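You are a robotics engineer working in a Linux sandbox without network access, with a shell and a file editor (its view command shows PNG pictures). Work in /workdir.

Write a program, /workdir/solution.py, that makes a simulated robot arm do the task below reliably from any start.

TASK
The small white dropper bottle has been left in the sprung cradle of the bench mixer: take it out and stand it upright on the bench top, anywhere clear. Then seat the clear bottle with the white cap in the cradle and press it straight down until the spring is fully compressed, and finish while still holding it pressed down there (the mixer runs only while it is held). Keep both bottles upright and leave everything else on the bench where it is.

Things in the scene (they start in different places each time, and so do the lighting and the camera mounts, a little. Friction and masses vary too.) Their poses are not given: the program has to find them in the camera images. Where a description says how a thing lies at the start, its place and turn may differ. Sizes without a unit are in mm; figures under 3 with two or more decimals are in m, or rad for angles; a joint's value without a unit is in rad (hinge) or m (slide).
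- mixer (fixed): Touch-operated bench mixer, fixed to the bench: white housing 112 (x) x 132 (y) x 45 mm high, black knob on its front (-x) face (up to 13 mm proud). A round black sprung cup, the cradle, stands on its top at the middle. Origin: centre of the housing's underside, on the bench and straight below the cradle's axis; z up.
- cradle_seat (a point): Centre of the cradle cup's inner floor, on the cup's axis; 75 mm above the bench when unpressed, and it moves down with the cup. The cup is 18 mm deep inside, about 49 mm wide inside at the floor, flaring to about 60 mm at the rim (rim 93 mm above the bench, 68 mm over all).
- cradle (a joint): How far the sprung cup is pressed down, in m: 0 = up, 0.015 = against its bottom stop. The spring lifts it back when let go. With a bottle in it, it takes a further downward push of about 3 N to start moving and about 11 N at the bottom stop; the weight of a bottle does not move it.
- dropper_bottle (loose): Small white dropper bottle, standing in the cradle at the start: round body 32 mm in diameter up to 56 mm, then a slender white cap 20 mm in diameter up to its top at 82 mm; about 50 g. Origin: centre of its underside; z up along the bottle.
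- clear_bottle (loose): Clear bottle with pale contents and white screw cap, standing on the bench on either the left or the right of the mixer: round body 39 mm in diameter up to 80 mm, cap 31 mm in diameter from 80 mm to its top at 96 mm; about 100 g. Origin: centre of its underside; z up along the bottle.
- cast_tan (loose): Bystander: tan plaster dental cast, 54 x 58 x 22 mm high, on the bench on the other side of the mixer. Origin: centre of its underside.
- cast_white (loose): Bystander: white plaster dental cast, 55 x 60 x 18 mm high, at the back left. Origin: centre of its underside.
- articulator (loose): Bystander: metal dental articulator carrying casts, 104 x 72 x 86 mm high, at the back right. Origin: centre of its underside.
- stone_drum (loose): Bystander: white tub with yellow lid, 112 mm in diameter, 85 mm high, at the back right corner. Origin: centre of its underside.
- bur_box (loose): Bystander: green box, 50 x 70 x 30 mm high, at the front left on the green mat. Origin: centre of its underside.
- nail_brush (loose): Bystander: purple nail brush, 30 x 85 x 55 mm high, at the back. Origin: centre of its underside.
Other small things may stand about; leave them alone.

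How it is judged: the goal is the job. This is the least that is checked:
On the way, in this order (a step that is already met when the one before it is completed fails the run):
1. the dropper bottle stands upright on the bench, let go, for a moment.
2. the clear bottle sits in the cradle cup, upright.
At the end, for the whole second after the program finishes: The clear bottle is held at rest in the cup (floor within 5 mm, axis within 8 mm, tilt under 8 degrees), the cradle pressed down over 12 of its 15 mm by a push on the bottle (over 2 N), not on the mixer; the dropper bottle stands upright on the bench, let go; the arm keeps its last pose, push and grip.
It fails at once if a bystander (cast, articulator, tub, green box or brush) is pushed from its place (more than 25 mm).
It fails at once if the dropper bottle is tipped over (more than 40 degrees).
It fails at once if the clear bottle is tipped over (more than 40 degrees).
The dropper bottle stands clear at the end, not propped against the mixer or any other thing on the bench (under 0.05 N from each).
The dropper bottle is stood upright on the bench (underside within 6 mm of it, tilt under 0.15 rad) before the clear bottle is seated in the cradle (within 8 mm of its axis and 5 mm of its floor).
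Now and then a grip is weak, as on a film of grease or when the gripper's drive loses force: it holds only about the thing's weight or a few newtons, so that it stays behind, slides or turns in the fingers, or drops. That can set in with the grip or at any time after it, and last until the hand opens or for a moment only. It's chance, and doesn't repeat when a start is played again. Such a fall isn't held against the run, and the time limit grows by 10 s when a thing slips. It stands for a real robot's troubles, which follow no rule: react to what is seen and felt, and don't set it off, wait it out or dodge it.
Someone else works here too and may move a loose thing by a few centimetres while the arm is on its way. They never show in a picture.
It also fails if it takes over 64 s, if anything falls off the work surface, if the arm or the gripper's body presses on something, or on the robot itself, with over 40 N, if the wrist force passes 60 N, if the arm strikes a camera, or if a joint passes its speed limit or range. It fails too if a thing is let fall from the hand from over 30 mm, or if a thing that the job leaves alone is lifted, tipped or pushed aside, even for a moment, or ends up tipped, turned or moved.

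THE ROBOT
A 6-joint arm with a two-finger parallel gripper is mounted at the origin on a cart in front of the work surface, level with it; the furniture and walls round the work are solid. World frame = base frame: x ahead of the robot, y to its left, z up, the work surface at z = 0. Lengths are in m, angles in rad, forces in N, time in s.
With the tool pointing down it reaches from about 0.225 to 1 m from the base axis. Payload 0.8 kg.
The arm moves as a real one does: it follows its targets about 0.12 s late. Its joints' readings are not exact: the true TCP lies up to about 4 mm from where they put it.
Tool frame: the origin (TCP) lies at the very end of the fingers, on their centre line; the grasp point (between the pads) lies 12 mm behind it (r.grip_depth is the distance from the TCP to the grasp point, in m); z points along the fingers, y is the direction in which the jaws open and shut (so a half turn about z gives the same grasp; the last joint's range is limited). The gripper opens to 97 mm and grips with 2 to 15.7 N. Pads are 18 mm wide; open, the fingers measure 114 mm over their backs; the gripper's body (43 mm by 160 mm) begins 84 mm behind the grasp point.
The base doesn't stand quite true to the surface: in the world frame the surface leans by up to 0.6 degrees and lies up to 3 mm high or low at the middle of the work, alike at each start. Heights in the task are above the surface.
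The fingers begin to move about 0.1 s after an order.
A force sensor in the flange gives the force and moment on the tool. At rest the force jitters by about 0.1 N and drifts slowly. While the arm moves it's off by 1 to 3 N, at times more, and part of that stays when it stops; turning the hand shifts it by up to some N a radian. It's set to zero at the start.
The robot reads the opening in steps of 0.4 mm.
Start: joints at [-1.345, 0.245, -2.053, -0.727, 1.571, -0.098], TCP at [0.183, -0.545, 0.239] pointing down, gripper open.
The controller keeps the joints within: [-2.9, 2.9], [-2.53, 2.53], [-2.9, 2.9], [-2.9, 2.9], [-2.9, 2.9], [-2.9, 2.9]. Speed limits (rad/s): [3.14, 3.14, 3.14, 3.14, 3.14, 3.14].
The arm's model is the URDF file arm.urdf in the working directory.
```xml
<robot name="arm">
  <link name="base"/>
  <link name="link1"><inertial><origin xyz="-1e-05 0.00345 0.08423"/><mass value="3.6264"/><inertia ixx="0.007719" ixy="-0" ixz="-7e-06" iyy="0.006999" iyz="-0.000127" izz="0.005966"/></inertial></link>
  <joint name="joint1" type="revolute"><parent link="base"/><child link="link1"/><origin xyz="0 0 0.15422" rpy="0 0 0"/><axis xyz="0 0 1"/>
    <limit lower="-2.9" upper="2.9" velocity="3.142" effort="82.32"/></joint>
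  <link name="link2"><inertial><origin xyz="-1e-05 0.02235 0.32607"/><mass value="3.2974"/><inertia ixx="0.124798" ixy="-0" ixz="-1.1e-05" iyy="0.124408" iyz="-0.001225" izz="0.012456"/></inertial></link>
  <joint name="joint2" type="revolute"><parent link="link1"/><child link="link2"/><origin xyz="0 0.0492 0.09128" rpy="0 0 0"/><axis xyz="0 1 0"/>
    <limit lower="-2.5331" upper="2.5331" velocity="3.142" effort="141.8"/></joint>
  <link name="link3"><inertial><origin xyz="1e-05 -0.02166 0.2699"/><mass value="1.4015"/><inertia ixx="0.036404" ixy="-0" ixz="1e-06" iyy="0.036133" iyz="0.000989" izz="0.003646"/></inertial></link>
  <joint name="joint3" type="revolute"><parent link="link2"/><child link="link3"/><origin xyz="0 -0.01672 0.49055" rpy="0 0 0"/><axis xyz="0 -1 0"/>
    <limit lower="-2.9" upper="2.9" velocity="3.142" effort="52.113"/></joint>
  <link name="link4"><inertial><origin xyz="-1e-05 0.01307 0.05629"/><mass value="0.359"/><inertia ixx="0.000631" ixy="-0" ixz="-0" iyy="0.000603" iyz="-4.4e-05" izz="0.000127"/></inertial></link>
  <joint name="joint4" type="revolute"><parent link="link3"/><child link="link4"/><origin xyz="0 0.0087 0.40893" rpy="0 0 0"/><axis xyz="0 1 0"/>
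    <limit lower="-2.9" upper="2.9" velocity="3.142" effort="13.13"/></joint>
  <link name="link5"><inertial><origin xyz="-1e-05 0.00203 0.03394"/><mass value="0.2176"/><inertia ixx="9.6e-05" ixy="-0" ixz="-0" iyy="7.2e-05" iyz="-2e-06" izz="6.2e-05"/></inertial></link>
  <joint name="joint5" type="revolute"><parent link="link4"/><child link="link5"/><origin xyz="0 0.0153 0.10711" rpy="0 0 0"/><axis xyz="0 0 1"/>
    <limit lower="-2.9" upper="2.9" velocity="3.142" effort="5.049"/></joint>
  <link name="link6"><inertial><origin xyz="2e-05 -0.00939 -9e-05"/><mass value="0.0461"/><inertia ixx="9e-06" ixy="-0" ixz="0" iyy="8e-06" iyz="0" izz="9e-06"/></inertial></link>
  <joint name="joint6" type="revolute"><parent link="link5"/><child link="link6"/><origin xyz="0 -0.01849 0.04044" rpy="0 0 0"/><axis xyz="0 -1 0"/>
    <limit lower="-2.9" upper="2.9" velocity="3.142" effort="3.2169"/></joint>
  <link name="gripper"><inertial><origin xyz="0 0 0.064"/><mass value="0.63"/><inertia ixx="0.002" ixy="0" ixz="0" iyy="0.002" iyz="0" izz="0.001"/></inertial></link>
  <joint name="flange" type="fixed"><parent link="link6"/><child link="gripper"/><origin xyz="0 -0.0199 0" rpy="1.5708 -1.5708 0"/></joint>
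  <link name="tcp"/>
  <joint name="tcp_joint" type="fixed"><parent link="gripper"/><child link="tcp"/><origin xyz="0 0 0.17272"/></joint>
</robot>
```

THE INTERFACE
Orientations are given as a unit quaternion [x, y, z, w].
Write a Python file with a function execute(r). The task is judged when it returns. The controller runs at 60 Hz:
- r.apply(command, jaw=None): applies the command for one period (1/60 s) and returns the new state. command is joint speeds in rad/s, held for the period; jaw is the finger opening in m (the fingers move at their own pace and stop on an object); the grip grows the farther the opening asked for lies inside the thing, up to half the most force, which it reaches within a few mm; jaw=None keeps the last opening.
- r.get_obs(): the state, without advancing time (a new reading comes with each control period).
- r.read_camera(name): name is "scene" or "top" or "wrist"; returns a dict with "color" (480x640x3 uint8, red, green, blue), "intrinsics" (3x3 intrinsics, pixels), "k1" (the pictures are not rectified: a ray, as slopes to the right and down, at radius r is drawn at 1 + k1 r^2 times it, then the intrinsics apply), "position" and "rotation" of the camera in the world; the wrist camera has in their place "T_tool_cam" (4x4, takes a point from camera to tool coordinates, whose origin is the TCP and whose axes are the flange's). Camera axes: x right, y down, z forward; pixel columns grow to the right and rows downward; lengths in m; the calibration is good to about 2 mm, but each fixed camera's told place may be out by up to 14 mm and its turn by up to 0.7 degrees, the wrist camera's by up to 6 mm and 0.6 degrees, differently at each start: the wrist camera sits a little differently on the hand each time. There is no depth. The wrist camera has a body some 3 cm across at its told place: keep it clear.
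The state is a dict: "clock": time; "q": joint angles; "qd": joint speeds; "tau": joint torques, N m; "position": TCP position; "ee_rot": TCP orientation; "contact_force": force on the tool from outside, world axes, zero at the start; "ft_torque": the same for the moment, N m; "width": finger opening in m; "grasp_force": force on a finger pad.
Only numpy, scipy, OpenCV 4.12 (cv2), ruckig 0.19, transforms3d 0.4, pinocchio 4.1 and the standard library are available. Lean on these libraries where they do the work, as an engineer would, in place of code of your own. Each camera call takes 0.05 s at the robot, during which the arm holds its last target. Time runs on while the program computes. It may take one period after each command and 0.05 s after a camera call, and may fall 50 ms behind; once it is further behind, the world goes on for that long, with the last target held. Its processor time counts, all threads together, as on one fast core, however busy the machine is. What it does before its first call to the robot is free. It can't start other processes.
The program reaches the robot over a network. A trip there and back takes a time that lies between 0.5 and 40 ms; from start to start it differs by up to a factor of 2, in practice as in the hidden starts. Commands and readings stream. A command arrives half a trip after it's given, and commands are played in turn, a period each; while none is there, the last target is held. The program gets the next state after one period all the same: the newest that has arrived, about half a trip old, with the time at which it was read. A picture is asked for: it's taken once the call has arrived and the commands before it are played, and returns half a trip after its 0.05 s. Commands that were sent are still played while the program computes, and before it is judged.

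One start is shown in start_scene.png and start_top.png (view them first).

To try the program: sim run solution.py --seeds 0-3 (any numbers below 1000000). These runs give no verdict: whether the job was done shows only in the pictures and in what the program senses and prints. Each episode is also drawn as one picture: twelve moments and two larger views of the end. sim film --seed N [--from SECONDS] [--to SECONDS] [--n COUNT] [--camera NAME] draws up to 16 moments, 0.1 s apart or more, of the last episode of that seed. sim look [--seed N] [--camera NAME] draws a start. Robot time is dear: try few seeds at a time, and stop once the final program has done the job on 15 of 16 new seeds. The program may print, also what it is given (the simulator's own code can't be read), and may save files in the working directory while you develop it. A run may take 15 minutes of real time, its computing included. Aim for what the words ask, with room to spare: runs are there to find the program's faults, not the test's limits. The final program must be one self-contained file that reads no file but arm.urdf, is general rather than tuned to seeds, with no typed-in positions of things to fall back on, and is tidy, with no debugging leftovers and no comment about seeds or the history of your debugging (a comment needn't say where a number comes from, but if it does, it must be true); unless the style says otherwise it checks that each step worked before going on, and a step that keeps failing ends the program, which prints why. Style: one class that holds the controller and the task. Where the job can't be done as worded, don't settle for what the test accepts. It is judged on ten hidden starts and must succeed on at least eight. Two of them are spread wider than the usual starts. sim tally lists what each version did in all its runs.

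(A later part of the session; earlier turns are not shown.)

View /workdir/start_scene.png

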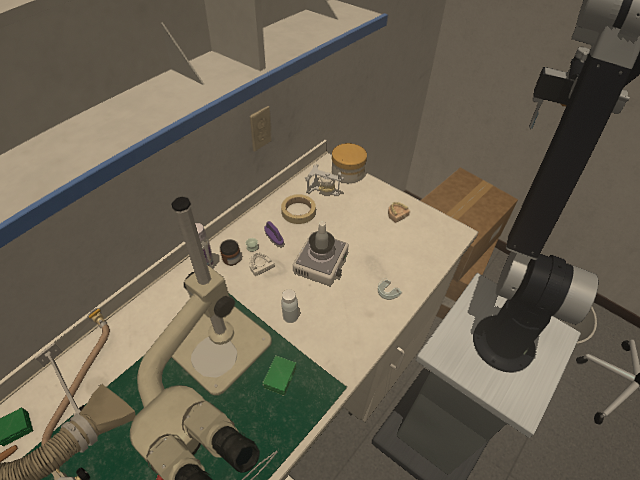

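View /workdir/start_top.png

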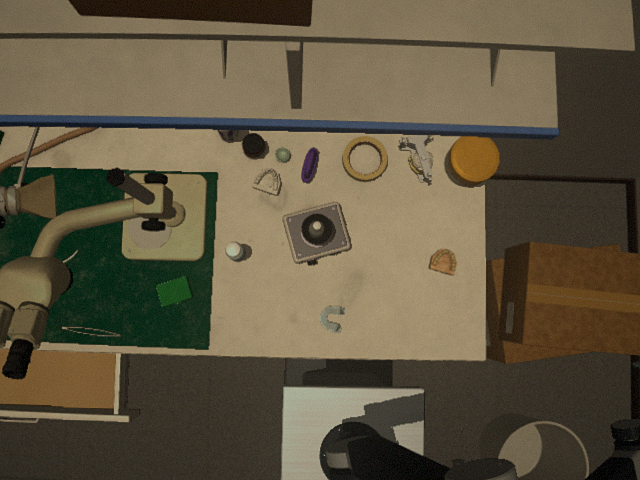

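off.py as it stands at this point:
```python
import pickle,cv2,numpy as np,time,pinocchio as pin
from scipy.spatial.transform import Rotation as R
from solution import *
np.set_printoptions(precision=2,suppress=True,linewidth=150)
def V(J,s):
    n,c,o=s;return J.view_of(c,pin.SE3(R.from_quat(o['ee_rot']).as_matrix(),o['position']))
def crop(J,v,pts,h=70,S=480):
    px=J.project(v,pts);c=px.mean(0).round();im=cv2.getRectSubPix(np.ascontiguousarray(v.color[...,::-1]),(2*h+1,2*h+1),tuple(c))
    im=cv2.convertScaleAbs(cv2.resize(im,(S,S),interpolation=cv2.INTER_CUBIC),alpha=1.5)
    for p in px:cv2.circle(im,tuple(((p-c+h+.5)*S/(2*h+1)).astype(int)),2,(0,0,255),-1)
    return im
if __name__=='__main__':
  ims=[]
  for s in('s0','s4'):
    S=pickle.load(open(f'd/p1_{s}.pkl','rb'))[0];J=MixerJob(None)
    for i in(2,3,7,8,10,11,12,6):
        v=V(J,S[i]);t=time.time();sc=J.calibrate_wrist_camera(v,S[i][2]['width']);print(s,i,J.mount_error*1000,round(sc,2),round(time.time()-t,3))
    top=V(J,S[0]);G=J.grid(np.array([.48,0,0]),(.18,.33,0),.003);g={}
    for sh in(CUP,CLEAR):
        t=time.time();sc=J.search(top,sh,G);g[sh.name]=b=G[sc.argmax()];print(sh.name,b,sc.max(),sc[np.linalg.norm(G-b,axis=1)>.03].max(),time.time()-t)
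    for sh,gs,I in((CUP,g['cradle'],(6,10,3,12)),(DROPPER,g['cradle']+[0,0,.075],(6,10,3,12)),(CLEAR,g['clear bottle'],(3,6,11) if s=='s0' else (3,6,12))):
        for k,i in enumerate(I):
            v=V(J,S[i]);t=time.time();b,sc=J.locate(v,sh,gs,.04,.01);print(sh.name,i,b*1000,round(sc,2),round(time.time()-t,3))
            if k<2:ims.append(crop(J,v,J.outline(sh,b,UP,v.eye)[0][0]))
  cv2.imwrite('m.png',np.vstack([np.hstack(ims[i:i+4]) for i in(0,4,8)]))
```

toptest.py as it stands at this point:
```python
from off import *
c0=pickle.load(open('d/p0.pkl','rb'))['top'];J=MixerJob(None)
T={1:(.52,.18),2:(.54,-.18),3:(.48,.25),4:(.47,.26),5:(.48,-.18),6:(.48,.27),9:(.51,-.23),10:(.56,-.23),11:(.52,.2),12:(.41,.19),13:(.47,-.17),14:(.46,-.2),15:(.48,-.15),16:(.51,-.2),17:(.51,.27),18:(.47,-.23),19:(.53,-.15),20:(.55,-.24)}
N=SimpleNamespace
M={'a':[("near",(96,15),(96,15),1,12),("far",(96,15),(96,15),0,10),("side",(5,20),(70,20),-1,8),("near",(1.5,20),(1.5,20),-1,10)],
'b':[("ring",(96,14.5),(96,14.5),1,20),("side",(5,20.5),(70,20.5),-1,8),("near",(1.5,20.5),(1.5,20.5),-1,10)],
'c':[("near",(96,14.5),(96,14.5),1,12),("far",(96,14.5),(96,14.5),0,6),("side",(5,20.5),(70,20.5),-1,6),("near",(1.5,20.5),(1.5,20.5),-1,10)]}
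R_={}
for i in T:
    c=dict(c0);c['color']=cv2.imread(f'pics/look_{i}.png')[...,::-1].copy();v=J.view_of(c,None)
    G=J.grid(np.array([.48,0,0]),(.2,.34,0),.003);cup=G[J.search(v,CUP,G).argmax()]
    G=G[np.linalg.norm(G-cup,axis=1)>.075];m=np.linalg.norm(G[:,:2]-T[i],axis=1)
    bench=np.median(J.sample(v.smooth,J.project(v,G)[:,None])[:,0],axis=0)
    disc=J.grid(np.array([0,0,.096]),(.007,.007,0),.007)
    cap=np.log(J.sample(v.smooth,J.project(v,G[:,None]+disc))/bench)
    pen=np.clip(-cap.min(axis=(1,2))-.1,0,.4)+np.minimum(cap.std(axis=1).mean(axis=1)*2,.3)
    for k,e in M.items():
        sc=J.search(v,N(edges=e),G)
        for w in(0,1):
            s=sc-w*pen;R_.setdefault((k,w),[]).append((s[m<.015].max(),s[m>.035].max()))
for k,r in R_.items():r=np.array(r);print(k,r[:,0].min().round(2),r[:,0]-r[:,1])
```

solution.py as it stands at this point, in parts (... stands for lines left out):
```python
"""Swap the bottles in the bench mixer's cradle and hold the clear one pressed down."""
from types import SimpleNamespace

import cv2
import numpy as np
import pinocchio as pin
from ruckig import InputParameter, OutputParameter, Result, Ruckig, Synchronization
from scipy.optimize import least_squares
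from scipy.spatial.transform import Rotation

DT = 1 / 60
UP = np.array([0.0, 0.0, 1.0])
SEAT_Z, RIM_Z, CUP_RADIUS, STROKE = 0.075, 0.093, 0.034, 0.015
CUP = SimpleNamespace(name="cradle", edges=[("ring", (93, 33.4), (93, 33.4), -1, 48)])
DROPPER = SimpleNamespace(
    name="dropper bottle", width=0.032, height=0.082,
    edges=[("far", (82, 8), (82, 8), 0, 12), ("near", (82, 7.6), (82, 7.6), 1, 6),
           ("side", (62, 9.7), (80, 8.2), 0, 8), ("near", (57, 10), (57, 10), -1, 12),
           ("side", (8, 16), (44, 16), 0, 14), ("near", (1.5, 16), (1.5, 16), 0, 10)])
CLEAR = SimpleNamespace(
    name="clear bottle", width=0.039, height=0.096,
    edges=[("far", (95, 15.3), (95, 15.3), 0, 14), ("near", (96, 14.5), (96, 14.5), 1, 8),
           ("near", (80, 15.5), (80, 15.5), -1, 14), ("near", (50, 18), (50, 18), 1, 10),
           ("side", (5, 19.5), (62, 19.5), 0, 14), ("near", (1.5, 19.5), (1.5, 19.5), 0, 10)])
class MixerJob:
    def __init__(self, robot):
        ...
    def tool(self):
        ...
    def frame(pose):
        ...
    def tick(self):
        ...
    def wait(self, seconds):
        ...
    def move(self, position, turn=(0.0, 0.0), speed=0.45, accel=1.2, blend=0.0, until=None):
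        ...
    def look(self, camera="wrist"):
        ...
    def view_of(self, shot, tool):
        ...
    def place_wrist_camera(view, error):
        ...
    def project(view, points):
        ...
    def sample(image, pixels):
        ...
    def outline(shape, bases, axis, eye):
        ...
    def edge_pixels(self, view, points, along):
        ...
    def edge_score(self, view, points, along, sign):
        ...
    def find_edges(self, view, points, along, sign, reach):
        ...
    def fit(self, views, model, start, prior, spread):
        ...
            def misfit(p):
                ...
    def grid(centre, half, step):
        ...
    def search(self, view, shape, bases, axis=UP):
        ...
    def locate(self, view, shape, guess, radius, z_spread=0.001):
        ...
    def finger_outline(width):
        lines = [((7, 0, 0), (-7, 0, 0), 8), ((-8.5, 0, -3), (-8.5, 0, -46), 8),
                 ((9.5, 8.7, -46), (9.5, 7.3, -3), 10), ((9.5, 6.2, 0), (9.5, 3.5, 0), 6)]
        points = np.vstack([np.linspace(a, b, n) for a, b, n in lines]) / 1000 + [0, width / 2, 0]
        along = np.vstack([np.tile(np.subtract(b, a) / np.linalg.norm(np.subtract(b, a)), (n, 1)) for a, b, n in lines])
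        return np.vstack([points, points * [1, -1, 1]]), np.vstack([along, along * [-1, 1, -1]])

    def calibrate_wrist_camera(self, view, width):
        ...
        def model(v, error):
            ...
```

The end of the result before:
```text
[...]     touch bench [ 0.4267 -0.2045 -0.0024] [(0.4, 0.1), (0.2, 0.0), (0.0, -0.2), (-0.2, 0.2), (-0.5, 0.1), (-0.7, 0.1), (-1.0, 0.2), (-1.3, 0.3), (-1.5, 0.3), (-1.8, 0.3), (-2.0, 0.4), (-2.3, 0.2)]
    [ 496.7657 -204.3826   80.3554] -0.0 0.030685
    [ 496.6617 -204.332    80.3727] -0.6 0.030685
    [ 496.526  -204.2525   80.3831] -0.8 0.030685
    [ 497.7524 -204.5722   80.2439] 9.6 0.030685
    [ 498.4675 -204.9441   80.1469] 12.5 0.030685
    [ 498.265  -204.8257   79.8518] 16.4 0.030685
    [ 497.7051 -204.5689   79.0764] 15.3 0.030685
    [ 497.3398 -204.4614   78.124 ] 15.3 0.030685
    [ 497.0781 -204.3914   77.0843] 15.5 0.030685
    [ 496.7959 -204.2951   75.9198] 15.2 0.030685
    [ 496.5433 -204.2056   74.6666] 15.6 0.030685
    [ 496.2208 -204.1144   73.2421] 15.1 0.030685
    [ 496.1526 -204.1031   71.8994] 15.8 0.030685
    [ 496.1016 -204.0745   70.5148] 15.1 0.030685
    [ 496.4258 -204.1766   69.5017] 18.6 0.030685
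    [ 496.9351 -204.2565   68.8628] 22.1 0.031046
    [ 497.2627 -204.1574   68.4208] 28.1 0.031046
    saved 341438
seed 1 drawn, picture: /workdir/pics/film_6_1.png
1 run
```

```bash
cd /workdir; sed -i 's|/ 1000 + \[0, width / 2, 0\]|/ 1000 + [0, width / 2 + 0.0004, 0]|' solution.py; cat > prof2.py <<'E'
from off import *
import copy
J=MixerJob(None)
for f in('s0','s4'):
    B=pickle.load(open(f'd/p1_{f}.pkl','rb'))[0]
    for i in(6,7,8):J.calibrate_wrist_camera(V(J,B[i]),B[i][2]['width']);print(J.mount_error*1000)
A=pickle.load(open('d/r_341438.pkl','rb'))[0]
v=V(J,A[1]);J.calibrate_wrist_camera(v,A[1][2]['width']);print(J.mount_error*1000)
va={i:V(J,A[i]) for i in range(1,len(A))};ims=[]
def run(vs,shape,xy,z,q0):
    p0=np.r_[np.tile(xy,len(vs)),q0]/1000;n=2*len(vs)
    for k,v in enumerate(vs):v.k=k
    md=lambda v,p:J.outline(SimpleNamespace(edges=shape(p[n:]*1000)),np.r_[p[2*v.k:2*v.k+2],z/1000],UP,v.eye)
    def fit(p0):
        x=p0.copy()
        for reach in(9,7,5,4,3,2,2):
            found=[J.find_edges(v,*md(v,x),reach) for v in vs]
            def mis(p):
                return np.concatenate([((J.project(v,md(v,p)[0])-px)*ac).sum(1) for v,(px,ac) in zip(vs,found)]+[(p[:n].reshape(-1,2)-p[:n].reshape(-1,2).mean(0)).ravel()/.0001,(p-p0)/.01])
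            x=least_squares(mis,x,x_scale=.001,loss='soft_l1',f_scale=.5).x
        return x
    p=fit(p0);print(p[:n]*1000,p[n:]*1000)
    for v in vs:
        P=md(v,p)[0];ims.append(crop(J,v,P,int(np.ptp(J.project(v,P),axis=0).max()*.65),384))
run([va[i] for i in range(4,11)],lambda q:[("far",(q[0],q[1]),(q[0],q[1]),0,24),("near",(96,q[2]),(96,q[2]),1,12),("near",(q[3],q[4]),(q[3],q[4]),-1,20),("near",(q[5],q[6]),(q[5],q[6]),1,16),("side",(5,q[7]),(60,q[7]),0,20),("near",(1.5,q[8]),(1.5,q[8]),0,16)],[496.8,-204],-2.8,[94,15.3,14,77,15.5,48,18,19.3,19])
run([va[i] for i in(1,2,3)],lambda q:[("far",(q[0],q[1]),(q[0],q[1]),0,24),("near",(82,q[2]),(82,q[2]),1,12),("near",(q[3],q[4]),(q[3],q[4]),-1,20),("side",(62,q[5]),(80,q[6]),0,16),("side",(8,q[7]),(42,q[7]),0,20),("near",(1.5,q[8]),(1.5,q[8]),0,16)],[449.4,60.4],71.8,[81,7.6,7.6,54,10,9.6,8,16,16])
for i in(1,2,3):print(J.locate(va[i],CUP,np.array([.45,.061,0]),.01,.01))
cv2.imwrite('m.png',np.vstack([np.hstack(ims[i:i+5]) for i in range(0,len(ims),5)]))
E
python prof2.py
```

View /workdir/m.png

```text
[ 4.31 -1.82  2.14  0.66  2.78  8.08]
[ 4.11 -1.56  0.92  4.66  0.69  9.3 ]
[ 4.37 -1.55  1.26  2.47  0.27  8.09]
[-0.27  0.24 -4.23  1.33  0.3   7.51]
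[-0.39  0.25 -5.31  3.95 -0.11  6.94]
[-0.27  0.35 -4.63  1.95 -0.29  6.19]
[3.37 4.32 1.38 1.19 0.65 5.94]
[ 499.36 -203.78  499.58 -204.12  499.93 -204.21  499.23 -204.07  499.56 -204.13  499.68 -204.17  500.1  -204.3 ] [94.95 14.81 15.24 81.82 14.99 50.94 16.96 17.86 16.77]
[450.23  60.33 450.25  60.14 450.37  59.96] [80.82  7.76  8.43 53.62  9.68  9.43  8.   16.14 15.09]
(array([ 0.45,  0.06, -0.  ]), np.float64(0.9838848601327491))
(array([ 0.45,  0.06, -0.  ]), np.float64(0.8904266185013686))
(array([ 0.45,  0.06, -0.  ]), np.float64(0.8974002805756941))
```

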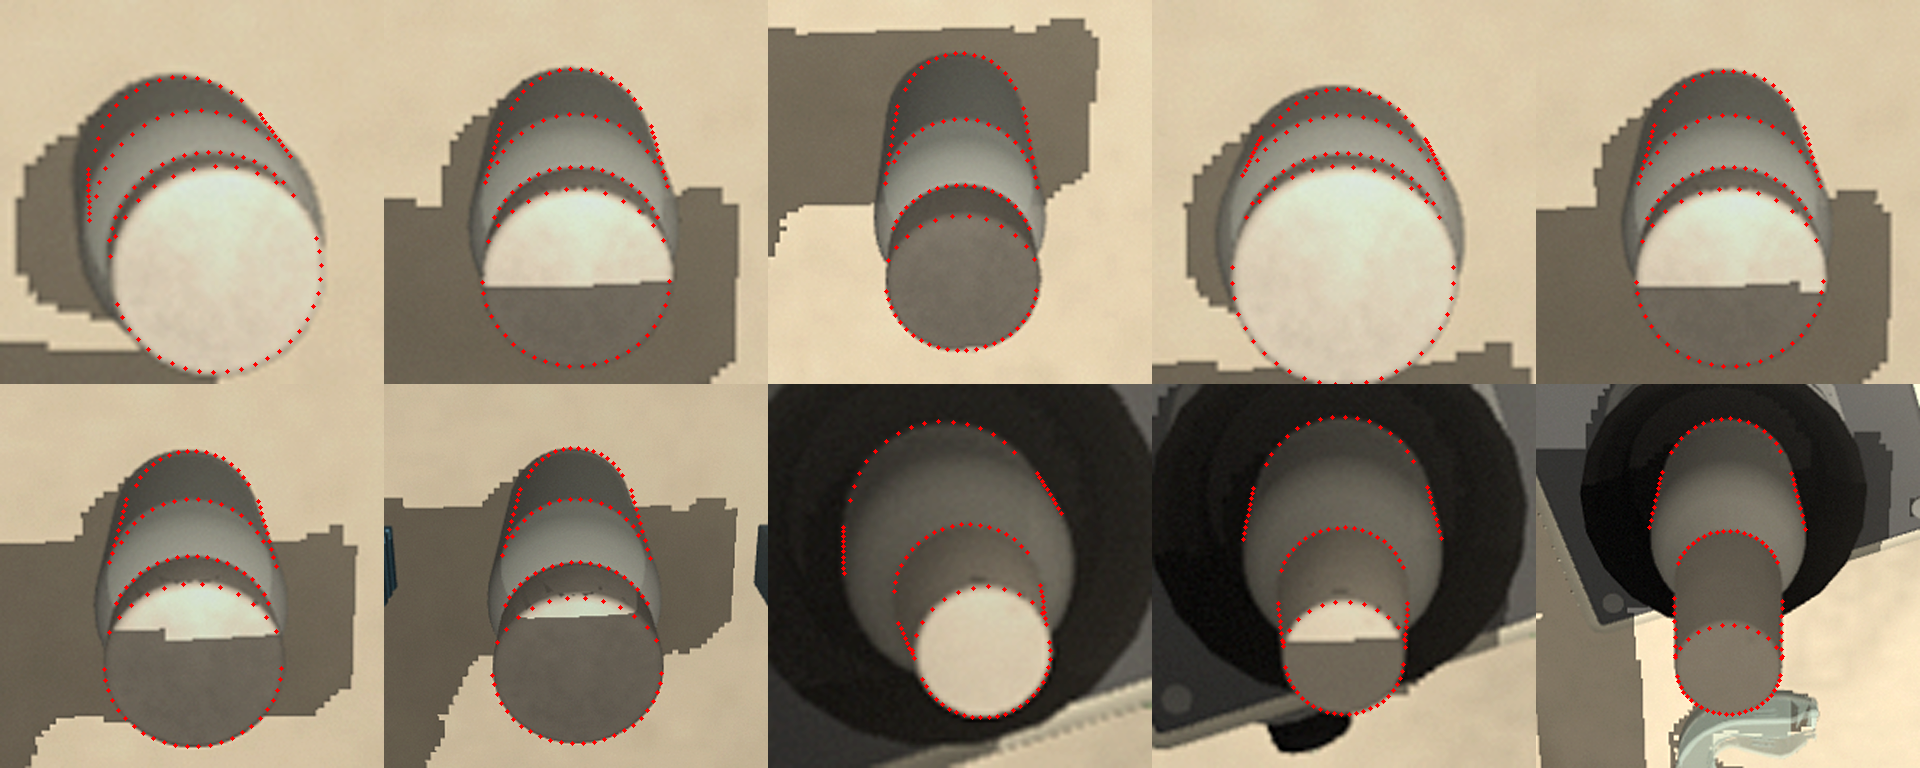

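```bash
cd /workdir; cat > solution.py <<'E'
"""Swap the bottles in the bench mixer's cradle and hold the clear one pressed down.

The overhead camera gives rough places and a clear patch of bench. The wrist camera, calibrated
on the fingers, gives exact places by fitting the outlines of the round things to picture edges.
Contacts are found by force.
"""
from types import SimpleNamespace

import cv2
import numpy as np
import pinocchio as pin
from ruckig import ControlInterface, InputParameter, OutputParameter, Result, Ruckig, Synchronization
from scipy.optimize import least_squares
from scipy.spatial.transform import Rotation

DT = 1 / 60
UP = np.array([0.0, 0.0, 1.0])
FLAT = np.array([1.0, 1.0, 0.0])
JAW_MAX = 0.097
SEAT_Z, RIM_Z, STROKE = 0.075, 0.093, 0.015
CUP_RADIUS, HOUSING_RADIUS = 0.034, 0.087
TRAVEL_Z = 0.2                  # fingertips clear a bottle standing in the cradle
PUSH = 18.0                     # well over the 11 N of the spring at its stop
SHOULDER_Z = 0.074              # fingertips just above the clear bottle's shoulder when they hold its cap
WORK_CENTRE, WORK_HALF = np.array([0.46, 0.0, 0.0]), np.array([0.22, 0.36, 0.0])

# An edge of a round thing is (kind, first (height, radius) in mm, last (height, radius), contrast, points).
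# Kinds: a whole "ring", a ring's arc "near" to or "far" from the camera, and both "side" outlines.
# Contrast: 1 brighter inside, -1 darker inside, 0 either.
CUP = SimpleNamespace(edges=[("ring", (93, 33.4), (93, 33.4), -1, 48)])
DROPPER = SimpleNamespace(
    name="dropper bottle", width=0.032, height=0.082, grip_z=0.026,
    edges=[("far", (81, 7.8), (81, 7.8), 0, 12), ("near", (82, 8.1), (82, 8.1), 1, 6),
           ("side", (60, 9.5), (80, 8), 0, 8), ("near", (54, 9.8), (54, 9.8), -1, 12),
           ("side", (8, 16.1), (42, 16.1), 0, 14), ("near", (2, 15.7), (2, 15.7), 0, 10)])
CLEAR = SimpleNamespace(
    name="clear bottle", width=0.039, height=0.096, grip_z=0.035,
    edges=[("far", (95, 15), (95, 15), 0, 14), ("near", (96, 15), (96, 15), 1, 8),
           ("near", (81, 15.2), (81, 15.2), -1, 14), ("near", (51, 17.8), (51, 17.8), 1, 10),
           ("side", (6, 19.3), (62, 19.3), 0, 14), ("near", (2, 18.8), (2, 18.8), 0, 10)])
CLEAR_FROM_AFAR = SimpleNamespace(
    edges=[("near", (96, 14.5), (96, 14.5), 1, 12), ("far", (96, 14.5), (96, 14.5), 0, 6),
           ("side", (5, 20.5), (70, 20.5), -1, 6), ("near", (1.5, 20.5), (1.5, 20.5), -1, 10)])
# Outline of one finger in the tool frame: (start, end) in mm from the middle of the pad's tip, and points.
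FINGER = [((7, 0.3, 0), (-7, 0.3, 0), 8), ((-8.5, 0.3, -3), (-8.5, 0.3, -46), 8),
          ((9.5, 9.0, -46), (9.5, 7.6, -3), 10), ((9.5, 6.5, 0), (9.5, 3.8, 0), 6)]


class MixerJob:
    """Controller, perception and task. A hand pose is [x, y, z, yaw, pitch]; pitch 0 points down."""

    def __init__(self, robot):
        self.robot = robot
        self.arm = pin.buildModelFromUrdf("arm.urdf")
        self.arm_data, self.tcp = self.arm.createData(), self.arm.getFrameId("tcp")
        self.planner, self.plan, self.planned = Ruckig(5, DT), InputParameter(5), OutputParameter(5)
        phase = Synchronization.Phase
        self.plan.per_dof_synchronization = [phase, phase, Synchronization.No, phase, phase]
        self.state = robot.get_obs()
        self.joints = np.array(self.state["q"])
        tool = self.tool()
        self.hold(np.r_[tool.translation, np.arctan2(tool.rotation[1, 0], tool.rotation[0, 0]), 0.0])
        self.jaw = JAW_MAX
        self.mount_error = np.zeros(6)

    def say(self, text):
        print(f"[{self.state['clock']:5.1f} s] {text}")

    # ---------------------------------------------------------------- motion

    def tool(self):
        return pin.SE3(Rotation.from_quat(self.state["ee_rot"]).as_matrix(), np.array(self.state["position"]))

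    @staticmethod
    def turned(yaw, pitch):
        return pin.rpy.rpyToMatrix(np.pi, pitch, yaw)

    def hold(self, pose):
        """Make `pose` the target, at rest."""
        self.pose = self.plan.current_position = np.array(pose)
        self.plan.current_velocity = self.plan.current_acceleration = [0.0] * 5

    def tick(self):
        """Drive the joint targets to the target pose for one control period."""
        rotation, joints = self.turned(*self.pose[3:]), self.joints.copy()
        for _ in range(2):
            jacobian = pin.computeFrameJacobian(self.arm, self.arm_data, joints, self.tcp, pin.LOCAL_WORLD_ALIGNED)
            now = pin.updateFramePlacement(self.arm, self.arm_data, self.tcp)
            error = np.r_[self.pose[:3] - now.translation, pin.log3(rotation @ now.rotation.T)]
            joints += np.linalg.solve(jacobian.T @ jacobian + 1e-6 * np.eye(6), jacobian.T @ error)
        joints = np.clip(joints, self.arm.lowerPositionLimit + 0.03, self.arm.upperPositionLimit - 0.03)
        speeds = (joints - self.joints) / DT
        speeds /= max(1.0, np.abs(speeds).max() / 2.4)
        self.joints += speeds * DT
        self.state = self.robot.apply(speeds, self.jaw)

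    def wait(self, seconds):
        for _ in range(round(seconds / DT)):
            self.tick()

    def follow_plan(self):
        result = self.planner.update(self.plan, self.planned)
        self.planned.pass_to_input(self.plan)
        self.pose = np.array(self.plan.current_position)
        self.tick()
        return result == Result.Working

    def move(self, position, turn=None, speed=0.45, accel=1.2, blend=0.0, until=None):
        """Move the TCP, handing over `blend` short of the end. True if `until` cut the move short."""
        plan = self.plan
        plan.control_interface = ControlInterface.Position
        plan.target_position = np.r_[position, self.pose[3:] if turn is None else turn]
        plan.max_velocity = [speed] * 3 + [1.2] * 2
        plan.max_acceleration = [accel] * 3 + [4.0] * 2
        plan.max_jerk = [10 * accel] * 3 + [30.0] * 2
        while self.follow_plan() and np.linalg.norm(self.pose[:3] - position) >= blend:
            if until and until():
                return True
        return False

    def brake(self):
        self.plan.control_interface = ControlInterface.Velocity
        self.plan.max_acceleration, self.plan.max_jerk = [2.5] * 3 + [6.0] * 2, [40.0] * 5
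        while self.follow_plan():
            pass

    def travel(self, position, turn=(0.0, 0.0), height=TRAVEL_Z):
        """Go up to `height`, across, and down to `position`. Short shifts are made directly."""
        if np.linalg.norm(position[:2] - self.pose[:2]) > 0.05:
            height = max(height, position[2])
            if self.pose[2] < height - 0.02:
                self.move(np.r_[self.pose[:2], height], blend=0.02)
            self.move(np.r_[position[:2], height], turn, blend=0.03)
        elif self.pose[2] < position[2] - 0.02:
            self.move(np.r_[self.pose[:2], position[2]], speed=0.25, blend=0.02)
        self.move(position, turn)

    def lift_force(self):
        return self.state["contact_force"][2]

    def lower(self, position, speed, limit):
        """Descend until the hand is pushed up by `limit` more than now. True if it touched."""
        zero = self.lift_force()
        touched = self.move(position, speed=speed, until=lambda: self.lift_force() > zero + limit)
        if touched:
            self.hold(np.r_[self.pose[:2], self.state["position"][2], self.pose[3:]])
        return touched

    def set_jaw(self, opening):
        """Order an opening and wait until the fingers have stopped."""
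        self.jaw = opening
        widths = []
        while len(widths) < 90 and (len(widths) < 18 or np.ptp(widths[-6:]) > 0.0005):
            self.tick()
            widths.append(self.state["width"])

    # ---------------------------------------------------------------- pictures

    def look(self, camera="wrist", settle=0.3):
        self.wait(settle)
        shot = self.robot.read_camera(camera)
        self.tick()
        return self.view_of(shot, self.tool())

    def view_of(self, shot, tool):
        """A picture with its camera pose and a map of edge directions that ignores edge strength."""
        view = SimpleNamespace(K=shot["intrinsics"], k1=shot["k1"], tool=tool, color=shot["color"])
        if "T_tool_cam" in shot:
            view.mount, blur, faint = shot["T_tool_cam"], 0.8, 0.012
            self.place_wrist_camera(view, self.mount_error)
        else:
            view.R, view.eye = Rotation.from_quat(shot["rotation"]).as_matrix(), np.array(shot["position"])
            blur, faint = 0.3, 0.04
        view.smooth = cv2.GaussianBlur(shot["color"].astype(np.float32) + 15, (0, 0), 0.7)
        level = cv2.GaussianBlur(np.log(view.smooth), (0, 0), blur)
        gx, gy = (cv2.Sobel(level, cv2.CV_32F, *order, scale=1 / 8) for order in ((1, 0), (0, 1)))
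        mean = np.full((1, 3), 1 / 3, np.float32)
        xx, xy, yy, x, y = (cv2.transform(a, mean) for a in (gx * gx, gx * gy, gy * gy, gx, gy))
        power = xx + yy + faint ** 2
        view.edges = cv2.merge([x / np.sqrt(power), y / np.sqrt(power), (xx - yy) / power, 2 * xy / power])
        return view

    @staticmethod
    def place_wrist_camera(view, error):
        view.R = view.tool.rotation @ view.mount[:3, :3] @ pin.exp3(error[3:])
        view.eye = view.tool.act(view.mount[:3, 3] + error[:3])

    @staticmethod
    def project(view, points):
        local = (points - view.eye) @ view.R
        slopes = local[..., :2] / local[..., 2:]
        slopes *= 1 + view.k1 * np.minimum(slopes[..., :1] ** 2 + slopes[..., 1:] ** 2, 2)
        return slopes * np.diag(view.K)[:2] + view.K[:2, 2]

    @staticmethod
    def sample(image, pixels):
        return cv2.remap(image, pixels.astype(np.float32), None, cv2.INTER_LINEAR)

    @staticmethod
    def grid(centre, half, step):
        axes = [np.arange(-h, h + 1e-9, step) for h in half]
        return centre + np.stack(np.meshgrid(*axes, indexing="ij"), axis=-1).reshape(-1, 3)

    @staticmethod
    def outline(shape, bases, axis, eye):
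        """Points, tangents and contrasts of the edges of `shape`, at each of `bases`, as seen from `eye`."""
        if not hasattr(shape, "table"):
            rows = []
            for kind, first, last, contrast, count in shape.edges:
                for i, s in enumerate((np.arange(count) + 0.5) / count):
                    t = 1.8 * s - 0.9
                    turn, share = {"ring": (2 * np.pi * s, 0), "near": (0, t), "far": (np.pi * (1 + t), -t),
                                   "side": (0, (-1) ** i)}[kind]
                    rows.append((*((1 - s) * np.array(first) + s * np.array(last)) / 1000, contrast, turn, share))
            shape.table = np.array(rows).T
        z, radius, contrast, turn, share = shape.table
        bases = bases[..., None, :]
        toward = eye - bases
        toward -= (toward @ axis)[..., None] * axis
        distance = np.linalg.norm(toward, axis=-1, keepdims=True)
        toward /= distance
        angle = (turn + share * np.arccos(np.minimum(radius / distance[..., 0], 0.7)))[..., None]
        cos, sin, aside = np.cos(angle), np.sin(angle), np.cross(axis, toward)
        points = bases + z[:, None] * axis + radius[:, None] * (cos * toward + sin * aside)
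        along = np.where((np.abs(share) == 1)[:, None], -share[:, None] * axis, cos * aside - sin * toward)
        return points, along, contrast

    def edge_pixels(self, view, points, along):
        pixels = self.project(view, points)
        tangent = self.project(view, points + 1e-4 * along) - pixels
        return pixels, tangent[..., ::-1] * [1, -1] / np.hypot(tangent[..., :1], tangent[..., 1:])

    def edge_score(self, view, points, along, contrast):
        """From 0 for no match to 1 for an outline that lies wholly on edges."""
        pixels, inward = self.edge_pixels(view, points, along)
        edges = self.sample(view.edges, pixels.reshape(-1, len(contrast), 2))
        u, v = inward[..., 0], inward[..., 1]
        signed = contrast * (edges[..., 0] * u + edges[..., 1] * v)
        either = edges[..., 2] * (u * u - v * v) + edges[..., 3] * 2 * u * v
        return np.where(contrast == 0, either, signed * np.abs(signed)).mean(axis=-1)

    def scores(self, view, shape, bases, axis=UP):
        return np.concatenate([self.edge_score(view, *self.outline(shape, part, axis, view.eye))
                               for part in np.array_split(bases, len(bases) // 200 + 1)])

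    def nearest_edges(self, view, points, along, contrast, reach):
        """The strongest edge within `reach` pixels of each point, and its normal weighted by clarity."""
        pixels, inward = self.edge_pixels(view, points, along)
        offsets = np.arange(-reach - 0.5, reach + 0.6, 0.25)
        level = self.sample(view.smooth, pixels[:, None] + offsets[:, None] * inward[:, None]) + 1e-3
        step, contrast = level[:, 4:] - level[:, :-4], contrast[:, None]
        rise = np.where(contrast == 0, np.sqrt((step ** 2).mean(axis=2)), contrast * step.mean(axis=2))
        best, top = rise.argmax(axis=1), rise.max(axis=1)
        weight = np.clip(20 * top / level.mean(axis=(1, 2)) - 0.3, 0, 1) * (best > 0) * (best < rise.shape[1] - 1)
        near = np.abs(np.arange(rise.shape[1]) - best[:, None]) <= 6
        peak = np.maximum(rise - 0.5 * top[:, None], 0) * near + 1e-9
        offset = peak @ offsets[2:-2] / peak.sum(axis=1)
        return pixels + offset[:, None] * inward, inward * weight[:, None]

    def fit(self, view, model, start, prior, spread):
        """Parameters that lay the outline `model(parameters)` on the picture's edges."""
        x = np.array(start, float)
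        for reach in (5, 3, 2):
            pixels, normals = self.nearest_edges(view, *model(x), reach)

            def misfit(p):
                points = model(p)[0]
                return np.r_[((self.project(view, points) - pixels) * normals).sum(axis=1), (p - prior) / spread]
            x = least_squares(misfit, x, x_scale=0.001, loss="soft_l1", f_scale=0.7, max_nfev=6).x
        return x

    def refine(self, view, shape, base, axis, z_spread, tilt_spread):
        """Fit a thing's pose from a near guess."""
        side = np.cross(axis, [1.0, 0.0, 0.0] if abs(axis[0]) < 0.7 else UP)
        sides = np.array([side, np.cross(axis, side)]) / np.linalg.norm(side)

        def axis_of(p):
            return pin.exp3(p[3:] @ sides) @ axis
        start = np.r_[base, 0, 0]
        x = self.fit(view, lambda p: self.outline(shape, p[:3], axis_of(p), view.eye), start, start,
                     np.array([1, 1, z_spread, tilt_spread, tilt_spread]))
        return SimpleNamespace(base=x[:3], axis=axis_of(x), score=self.scores(view, shape, x[None, :3], axis_of(x))[0])

    def locate(self, view, shape, guess, radius, z_spread=0.0005):
        """The best match for an upright thing within `radius` of `guess`."""
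        step = np.clip(0.007 * (view.eye[2] - guess[2]), 0.0012, 0.002)
        bases = self.grid(guess, (radius, radius, 0), step)
        tilt_spread = 1e-4 if shape is CUP else 0.006
        return self.refine(view, shape, bases[self.scores(view, shape, bases).argmax()], UP, z_spread, tilt_spread)

    def calibrate_wrist_camera(self, view):
        """Find how the camera sits on the hand from the outline of the fingers; returns the match."""
        points = np.vstack([np.linspace(a, b, n) for a, b, n in FINGER]) / 1000 + [0, self.state["width"] / 2, 0]
        along = np.vstack([np.tile(np.subtract(b, a) / 50, (n, 1)) for a, b, n in FINGER])
        to_world = view.tool.rotation.T
        points = np.vstack([points, points * [1, -1, 1]]) @ to_world + view.tool.translation
        along = np.vstack([along, along * [-1, 1, -1]]) @ to_world
        contrast = -np.ones(len(points))
        self.place_wrist_camera(view, np.zeros(6))
        shifts = self.grid(np.zeros(3), (0.0096, 0.0096, 0.0096), 0.0012)
        scores = self.edge_score(view, points - (shifts @ to_world)[:, None], along, contrast)

        def model(error):
            self.place_wrist_camera(view, error)
            return points, along, contrast
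        self.mount_error = self.fit(view, model, np.r_[shifts[scores.argmax()], 0, 0, 0], np.zeros(6),
                                    np.array([0.01, 0.01, 0.01, 0.003, 0.003, 0.01]))
        return self.edge_score(view, *model(self.mount_error))[0]

    # ---------------------------------------------------------------- finding things

    def survey(self):
        """Find the cradle, and register the overhead picture on it."""
        self.overhead = self.look("top", settle=0)
        places = self.grid(WORK_CENTRE, WORK_HALF, 0.004)
        rough = places[self.scores(self.overhead, CUP, places).argmax()]
        for shift in ([-0.025, 0, 0], [0.0, 0.02, 0], [-0.05, -0.02, 0]):
            self.travel(rough + shift + TRAVEL_Z * UP)
            view = self.look()
            if self.calibrate_wrist_camera(view) < 0.55:
                continue
            cup = self.locate(view, CUP, rough, 0.045, z_spread=0.01)
            if cup.score > 0.6:
                self.mixer = cup.base
                self.seat = cup.base + SEAT_Z * UP
                self.overhead.eye += cup.base - rough
                self.say(f"cradle at {self.seat.round(4)} {cup.score:.2f} mount {self.mount_error}")
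                return view
        raise RuntimeError("the cradle was not found")

    def bench_grid(self, step):
        return self.grid(WORK_CENTRE + self.mixer[2] * UP, WORK_HALF, step)

    def from_mixer(self, places):
        return np.linalg.norm((places - self.mixer) * FLAT, axis=-1)

    def clear_bottle_candidates(self):
        """Likely places of the clear bottle in the overhead picture, best first."""
        view, places = self.overhead, self.bench_grid(0.003)
        places = places[self.from_mixer(places) > 0.07]
        scores = self.scores(view, CLEAR_FROM_AFAR, places)
        best = np.argsort(-scores)[:2000]
        bench = np.median(self.sample(view.smooth, self.project(view, places[None, ::10]))[0], axis=0)
        places, scores = places[best], scores[best]
        disc = self.grid(CLEAR.height * UP, (0.007, 0.007, 0), 0.007)
        cap = np.log((self.sample(view.smooth, self.project(view, places[:, None] + disc)) + 1) / bench)
        scores -= np.clip(-cap.min(axis=(1, 2)) - 0.1, 0, 0.4) + np.minimum(2 * cap.std(axis=1).mean(axis=1), 0.3)
        found = []
        while len(found) < 4:
            found.append(places[scores.argmax()])
            scores[np.linalg.norm(places - found[-1], axis=1) < 0.04] = -np.inf
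        return found

    def clear_spot(self, avoid):
        """A bare patch of bench near the mixer and away from the place `avoid`."""
        step = 0.003
        places = self.bench_grid(step)
        rows = len(np.unique(places[:, 0]))
        level = np.log(self.sample(self.overhead.smooth, self.project(self.overhead, places.reshape(rows, -1, 3))) + 1)
        level = cv2.GaussianBlur(level, (0, 0), 0.8)
        slope = np.linalg.norm(np.concatenate(np.gradient(level, axis=(0, 1)), axis=2), axis=2)
        odd = np.abs(level - np.median(level, axis=(0, 1))).max(axis=2) > 0.3
        bare = np.pad(~odd & (slope < max(0.02, 3.5 * np.median(slope))), 1).astype(np.uint8)
        room = step * cv2.distanceTransform(bare, cv2.DIST_L2, 5)[1:-1, 1:-1].ravel()
        room = np.minimum.reduce([room, self.from_mixer(places) - HOUSING_RADIUS,
                                  np.linalg.norm(places - avoid, axis=1) - 0.07])
        merit = np.minimum(room, 0.07) - 0.1 * self.from_mixer(places)
        merit[(places[:, 0] < 0.29) | (places[:, 0] > self.mixer[0] + 0.03)] = -np.inf
        if room[merit.argmax()] < 0.035:
            raise RuntimeError("there is no clear place on the bench")
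        self.say(f"spot {places[merit.argmax()]} room {room[merit.argmax()]:.3f}")
        return places[merit.argmax()]

    def in_cradle(self, base):
        return self.from_mixer(base) < 0.014

    def hover_over(self, bottle, guess, radius=0.05):
        """Centre the open hand over an upright bottle near `guess`; None if none is seen there."""
        for _ in range(4):
            self.travel(guess + (bottle.height + 0.025) * UP)
            seen = self.locate(self.look(), bottle, guess, radius)
            self.say(f"{bottle.name} seen {seen.base} {seen.axis} {seen.score:.2f}")
            if seen.score < 0.45:
                return None
            shift, guess, radius = np.linalg.norm(seen.base[:2] - guess[:2]), np.r_[seen.base[:2], guess[2]], 0.04
            if shift < 0.012:
                return guess
        return None

    # ---------------------------------------------------------------- handling

    def grasp(self, bottle, base, grip_z, width):
        """Take an upright bottle with the fingertips `grip_z` above its base. Returns where it stood, or None."""
        room = JAW_MAX if self.in_cradle(base) else 2 * (self.from_mixer(base) - CUP_RADIUS - 0.02)
        self.jaw = np.clip(room, 0.058, width + 0.045)
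        self.move(np.r_[base[:2], self.pose[2]], blend=0.002)
        if self.lower(base + grip_z * UP, 0.11, 6.0):
            self.say(f"something is in the way of the {bottle.name}")
            return None
        seen = self.locate(self.look(), bottle, base, 0.012)
        self.say(f"  close look {seen.base} {seen.axis} {seen.score:.2f}")
        if seen.score < 0.35:
            self.say(f"the {bottle.name} is not between the fingers")
            return None
        middle = seen.base + (grip_z + 0.015) * seen.axis
        base = np.r_[middle[:2], base[2]]
        offset = (base - self.state["position"]) * FLAT
        if np.linalg.norm(offset) > 0.0015:
            self.move(self.pose[:3] + offset, speed=0.05)
        self.set_jaw(0.0)
        if abs(self.state["width"] - width) > 0.004:
            self.say(f"the fingers closed to {1000 * self.state['width']:.0f} mm, not on the {bottle.name}")
            return None
        self.held = SimpleNamespace(base=self.tool().actInv(base) * [1, 0, 1], axis=-UP, width=self.state["width"])
        return base

    def grip_changed(self):
        return abs(self.state["width"] - self.held.width) > 0.003

    def check_hold(self, bottle):
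        """Look how the bottle sits in the fingers now. False if it is gone."""
        view, held = self.look(settle=0.2), self.held
        if self.state["width"] < 0.01:
            return False
        tool, seen = view.tool, None
        for pitches, slides in (([0], [0]), (np.arange(-0.5, 0.51, 0.05), np.arange(-0.008, 0.06, 0.0015))):
            best = (-1, None, None)
            for pitch in pitches:
                swing = pin.exp3(np.array([0, pitch, 0.0]))
                pivot = -0.015 * UP
                axis = swing @ held.axis
                shifts = np.outer(slides, -axis)[:, None] + np.outer(np.arange(-0.0045, 0.005, 0.0015), [1, 0, 0])
                bases = (pivot + swing @ (held.base - pivot) + shifts.reshape(-1, 3)) @ tool.rotation.T + tool.translation
                scores = self.scores(view, bottle, bases, tool.rotation @ axis)
                best = max(best, (scores.max(), bases[scores.argmax()], tool.rotation @ axis), key=lambda b: b[0])
            seen = self.refine(view, bottle, best[1], best[2], 0.002, 0.01)
            if seen.score > 0.55:
                break
        self.say(f"  in hand {tool.actInv(seen.base)} was {held.base} {tool.rotation.T @ seen.axis} {seen.score:.2f} w {self.state['width']:.4f} g {self.state['grasp_force']:.1f}")
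        if seen.score > 0.35:
            held.base, held.axis = tool.actInv(seen.base) * [1, 0, 1], tool.rotation.T @ seen.axis * [1, 0, 1]
        held.width = self.state["width"]
        return True

    def hand_pose_for(self, base):
        """TCP position and turn that put the held bottle upright at `base`."""
        pitch = np.arctan2(self.held.axis[0], -self.held.axis[2])
        turn = (self.pose[3], -pitch if abs(pitch) > 0.04 else 0.0)
        return base - self.turned(*turn) @ self.held.base, turn

    def held_base(self):
        return self.tool().act(self.held.base)

    def carry(self, bottle, start, goal):
        """Bring the held bottle over `goal`, or back over `start` if it slips at once. Returns which, or None."""
        grip_z = self.held.base[2]
        self.move(self.pose[:3] + 0.012 * UP, speed=0.1, accel=0.6)
        if not self.check_hold(bottle):
            return None
        if self.held.base[2] > grip_z + 0.005:
            self.say(f"the {bottle.name} stayed behind")
            return start
        high = self.mixer[2] + RIM_Z + 0.018
        for _ in range(4):
            end, turn = self.hand_pose_for(goal + (0.028 if self.in_cradle(goal) else 0.014) * UP)
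            top = self.hand_pose_for(high * UP)[0][2]
            legs = [(np.r_[self.pose[:2], top], 0.012), (np.r_[end[:2], top], 0.01), (end, 0.0)]
            slipped = any(self.move(leg, turn, speed=0.35, accel=1.0, blend=blend, until=self.grip_changed)
                          for leg, blend in legs)
            if slipped:
                self.say(f"the {bottle.name} is slipping")
                self.brake()
            if not self.check_hold(bottle):
                return None
            for place in (goal, start):
                if np.linalg.norm(self.held_base()[:2] - place[:2]) < 0.015:
                    return place
        return None

    def set_down(self, bottle, place):
        """Lower the held bottle until it stands on `place`, and let go."""
        end, turn = self.hand_pose_for(place)
        self.move(np.r_[end[:2], self.pose[2]], turn, speed=0.05)
        if self.pose[2] < end[2] + 0.008 or not self.lower(end + 0.007 * UP, 0.05, 5.0):
            self.wait(0.15)
            t = self.lower(end - 0.007 * UP, 0.012, 2.5)
            self.say(f"  touch {t} {self.state['position'][2] - end[2]:.4f}")
        self.wait(0.1)
        self.set_jaw(bottle.width + 0.025)

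    def transfer(self, bottle, guesses, goal):
        """Move a bottle that stands at one of `guesses` to `goal`; returns where it is seen standing then."""
        for attempt in range(6):
            base = next((b for b in (self.hover_over(bottle, guess) for guess in guesses) if b is not None), None)
            if base is None:
                raise RuntimeError(f"the {bottle.name} is not to be seen upright")
            if np.linalg.norm(base[:2] - goal[:2]) < (0.007 if self.in_cradle(goal) else 0.03):
                return base
            cramped = not self.in_cradle(base) and self.from_mixer(base) < HOUSING_RADIUS + 0.065
            stood = self.grasp(bottle, base, 0.051 if cramped else bottle.grip_z, bottle.width)
            place = None if stood is None else self.carry(bottle, stood, goal)
            if place is None:
                self.set_jaw(bottle.width + 0.025)
                guesses = [base, goal]
            else:
                self.set_down(bottle, place)
                guesses = [place]
        raise RuntimeError(f"the {bottle.name} could not be moved")

    def push_down(self):
        """Push straight down until the cradle is on its stop. False if the grip gives way first."""
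        zero, start = self.lift_force(), np.array(self.state["position"])
        for _ in range(round(6 / DT)):
            push, travel = self.lift_force() - zero, start[2] - self.state["position"][2]
            if push > PUSH or travel > STROKE + 0.01 or self.grip_changed():
                break
            drift = start[:2] - self.state["position"][:2]       # the arm yields sideways under load
            self.hold(self.pose + np.r_[0.05 * drift, -DT * (0.012 if push < 10 else 0.006), 0, 0])
            self.tick()
        self.wait(0.4)
        push, travel = self.lift_force() - zero, start[2] - self.state["position"][2]
        self.say(f"pushing with {push:.1f} N after {1000 * travel:.1f} mm {self.state['position'] - start} {self.state['width']}")
        return push > 0.75 * PUSH and STROKE - 0.002 < travel < STROKE + 0.01 and not self.grip_changed()

    def press(self, base):
        """Hold the seated bottle by its cap, fingertips over its shoulder, and press it to the stop."""
        for _ in range(4):
            if self.grasp(CLEAR, base, SHOULDER_Z, 0.031) is not None:
                if self.push_down():
                    seen = self.locate(self.look(settle=0), CLEAR, self.seat - STROKE * UP, 0.008, z_spread=0.003)
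                    self.say(f"  final {seen.base - self.seat} {seen.axis} {seen.score:.2f}")
                    return
                self.move(np.r_[base[:2], self.pose[2] + STROKE], speed=0.03)
            self.set_jaw(0.065)
            base = self.transfer(CLEAR, [self.seat], self.seat)
        raise RuntimeError("the cradle could not be pressed to its stop")

    def run(self):
        try:
            view = self.survey()
            candidates = self.clear_bottle_candidates()
            dropper = self.locate(view, DROPPER, self.seat, 0.012).base
            self.transfer(DROPPER, [np.r_[dropper[:2], self.seat[2]]], self.clear_spot(candidates[0]))
            self.say("the dropper bottle stands on the bench")
            base = self.transfer(CLEAR, candidates, self.seat)
            self.say("the clear bottle stands in the cradle")
            self.press(base)
            self.say("done: holding the cradle down")
        except RuntimeError as reason:
            self.say(f"giving up: {reason}")


def execute(r):
    MixerJob(r).run()
E
python - <<'E'
s=open('/workdir/off.py').read()
s=s[:s.index("if __name__")]+'''
def mk():
    J=MixerJob.__new__(MixerJob);J.mount_error=np.zeros(6);J.state={'clock':0,'width':.0964};return J
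'''
open('/workdir/off.py','w').write(s)
E
cat > toptest.py <<'E'
from off import *
c0=pickle.load(open('d/p0.pkl','rb'))['top'];J=mk();ims=[]
for i in list(range(1,7))+list(range(9,21)):
    c=dict(c0);c['color']=cv2.imread(f'pics/look_{i}.png')[...,::-1].copy();v=J.overhead=J.view_of(c,None);t=time.time()
    G=J.grid(WORK_CENTRE,WORK_HALF,.004);J.mixer=G[J.scores(v,CUP,G).argmax()];t1=time.time()
    C=J.clear_bottle_candidates();t2=time.time();s=J.clear_spot(C[0]);print(t1-t,t2-t1,time.time()-t2)
    im=c['color'][...,::-1].copy()
    cv2.circle(im,tuple(J.project(v,C[0]+[0,0,.05]).astype(int)),14,(0,0,255),1);cv2.circle(im,tuple(J.project(v,s).astype(int)),7,(255,0,0),-1);cv2.circle(im,tuple(J.project(v,J.mixer+[0,0,.093]).astype(int)),16,(0,255,0),1)
    ims.append(im[110:380,200:520])
cv2.imwrite('m.png',np.vstack([np.hstack(ims[i:i+6]) for i in(0,6,12)]))
E
python toptest.py | tail -12
```

View /workdir/m.png

```text
[  0.0 s] spot [0.4  0.21 0.  ] room 0.071
0.31452488899230957 0.37836527824401855 0.014777183532714844
[  0.0 s] spot [0.44 0.14 0.  ] room 0.070
0.31856465339660645 0.37697863578796387 0.015871286392211914
[  0.0 s] spot [ 0.33 -0.14  0.  ] room 0.070
0.3119781017303467 0.3730142116546631 0.015373706817626953
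[  0.0 s] spot [ 0.4 -0.1  0. ] room 0.070
0.31071925163269043 0.38048458099365234 0.015330076217651367
[  0.0 s] spot [ 0.41 -0.03  0.  ] room 0.070
0.31092405319213867 0.38512325286865234 0.011509895324707031
[  0.0 s] spot [ 0.38 -0.07  0.  ] room 0.070
0.2947380542755127 0.3880479335784912 0.015192747116088867
```

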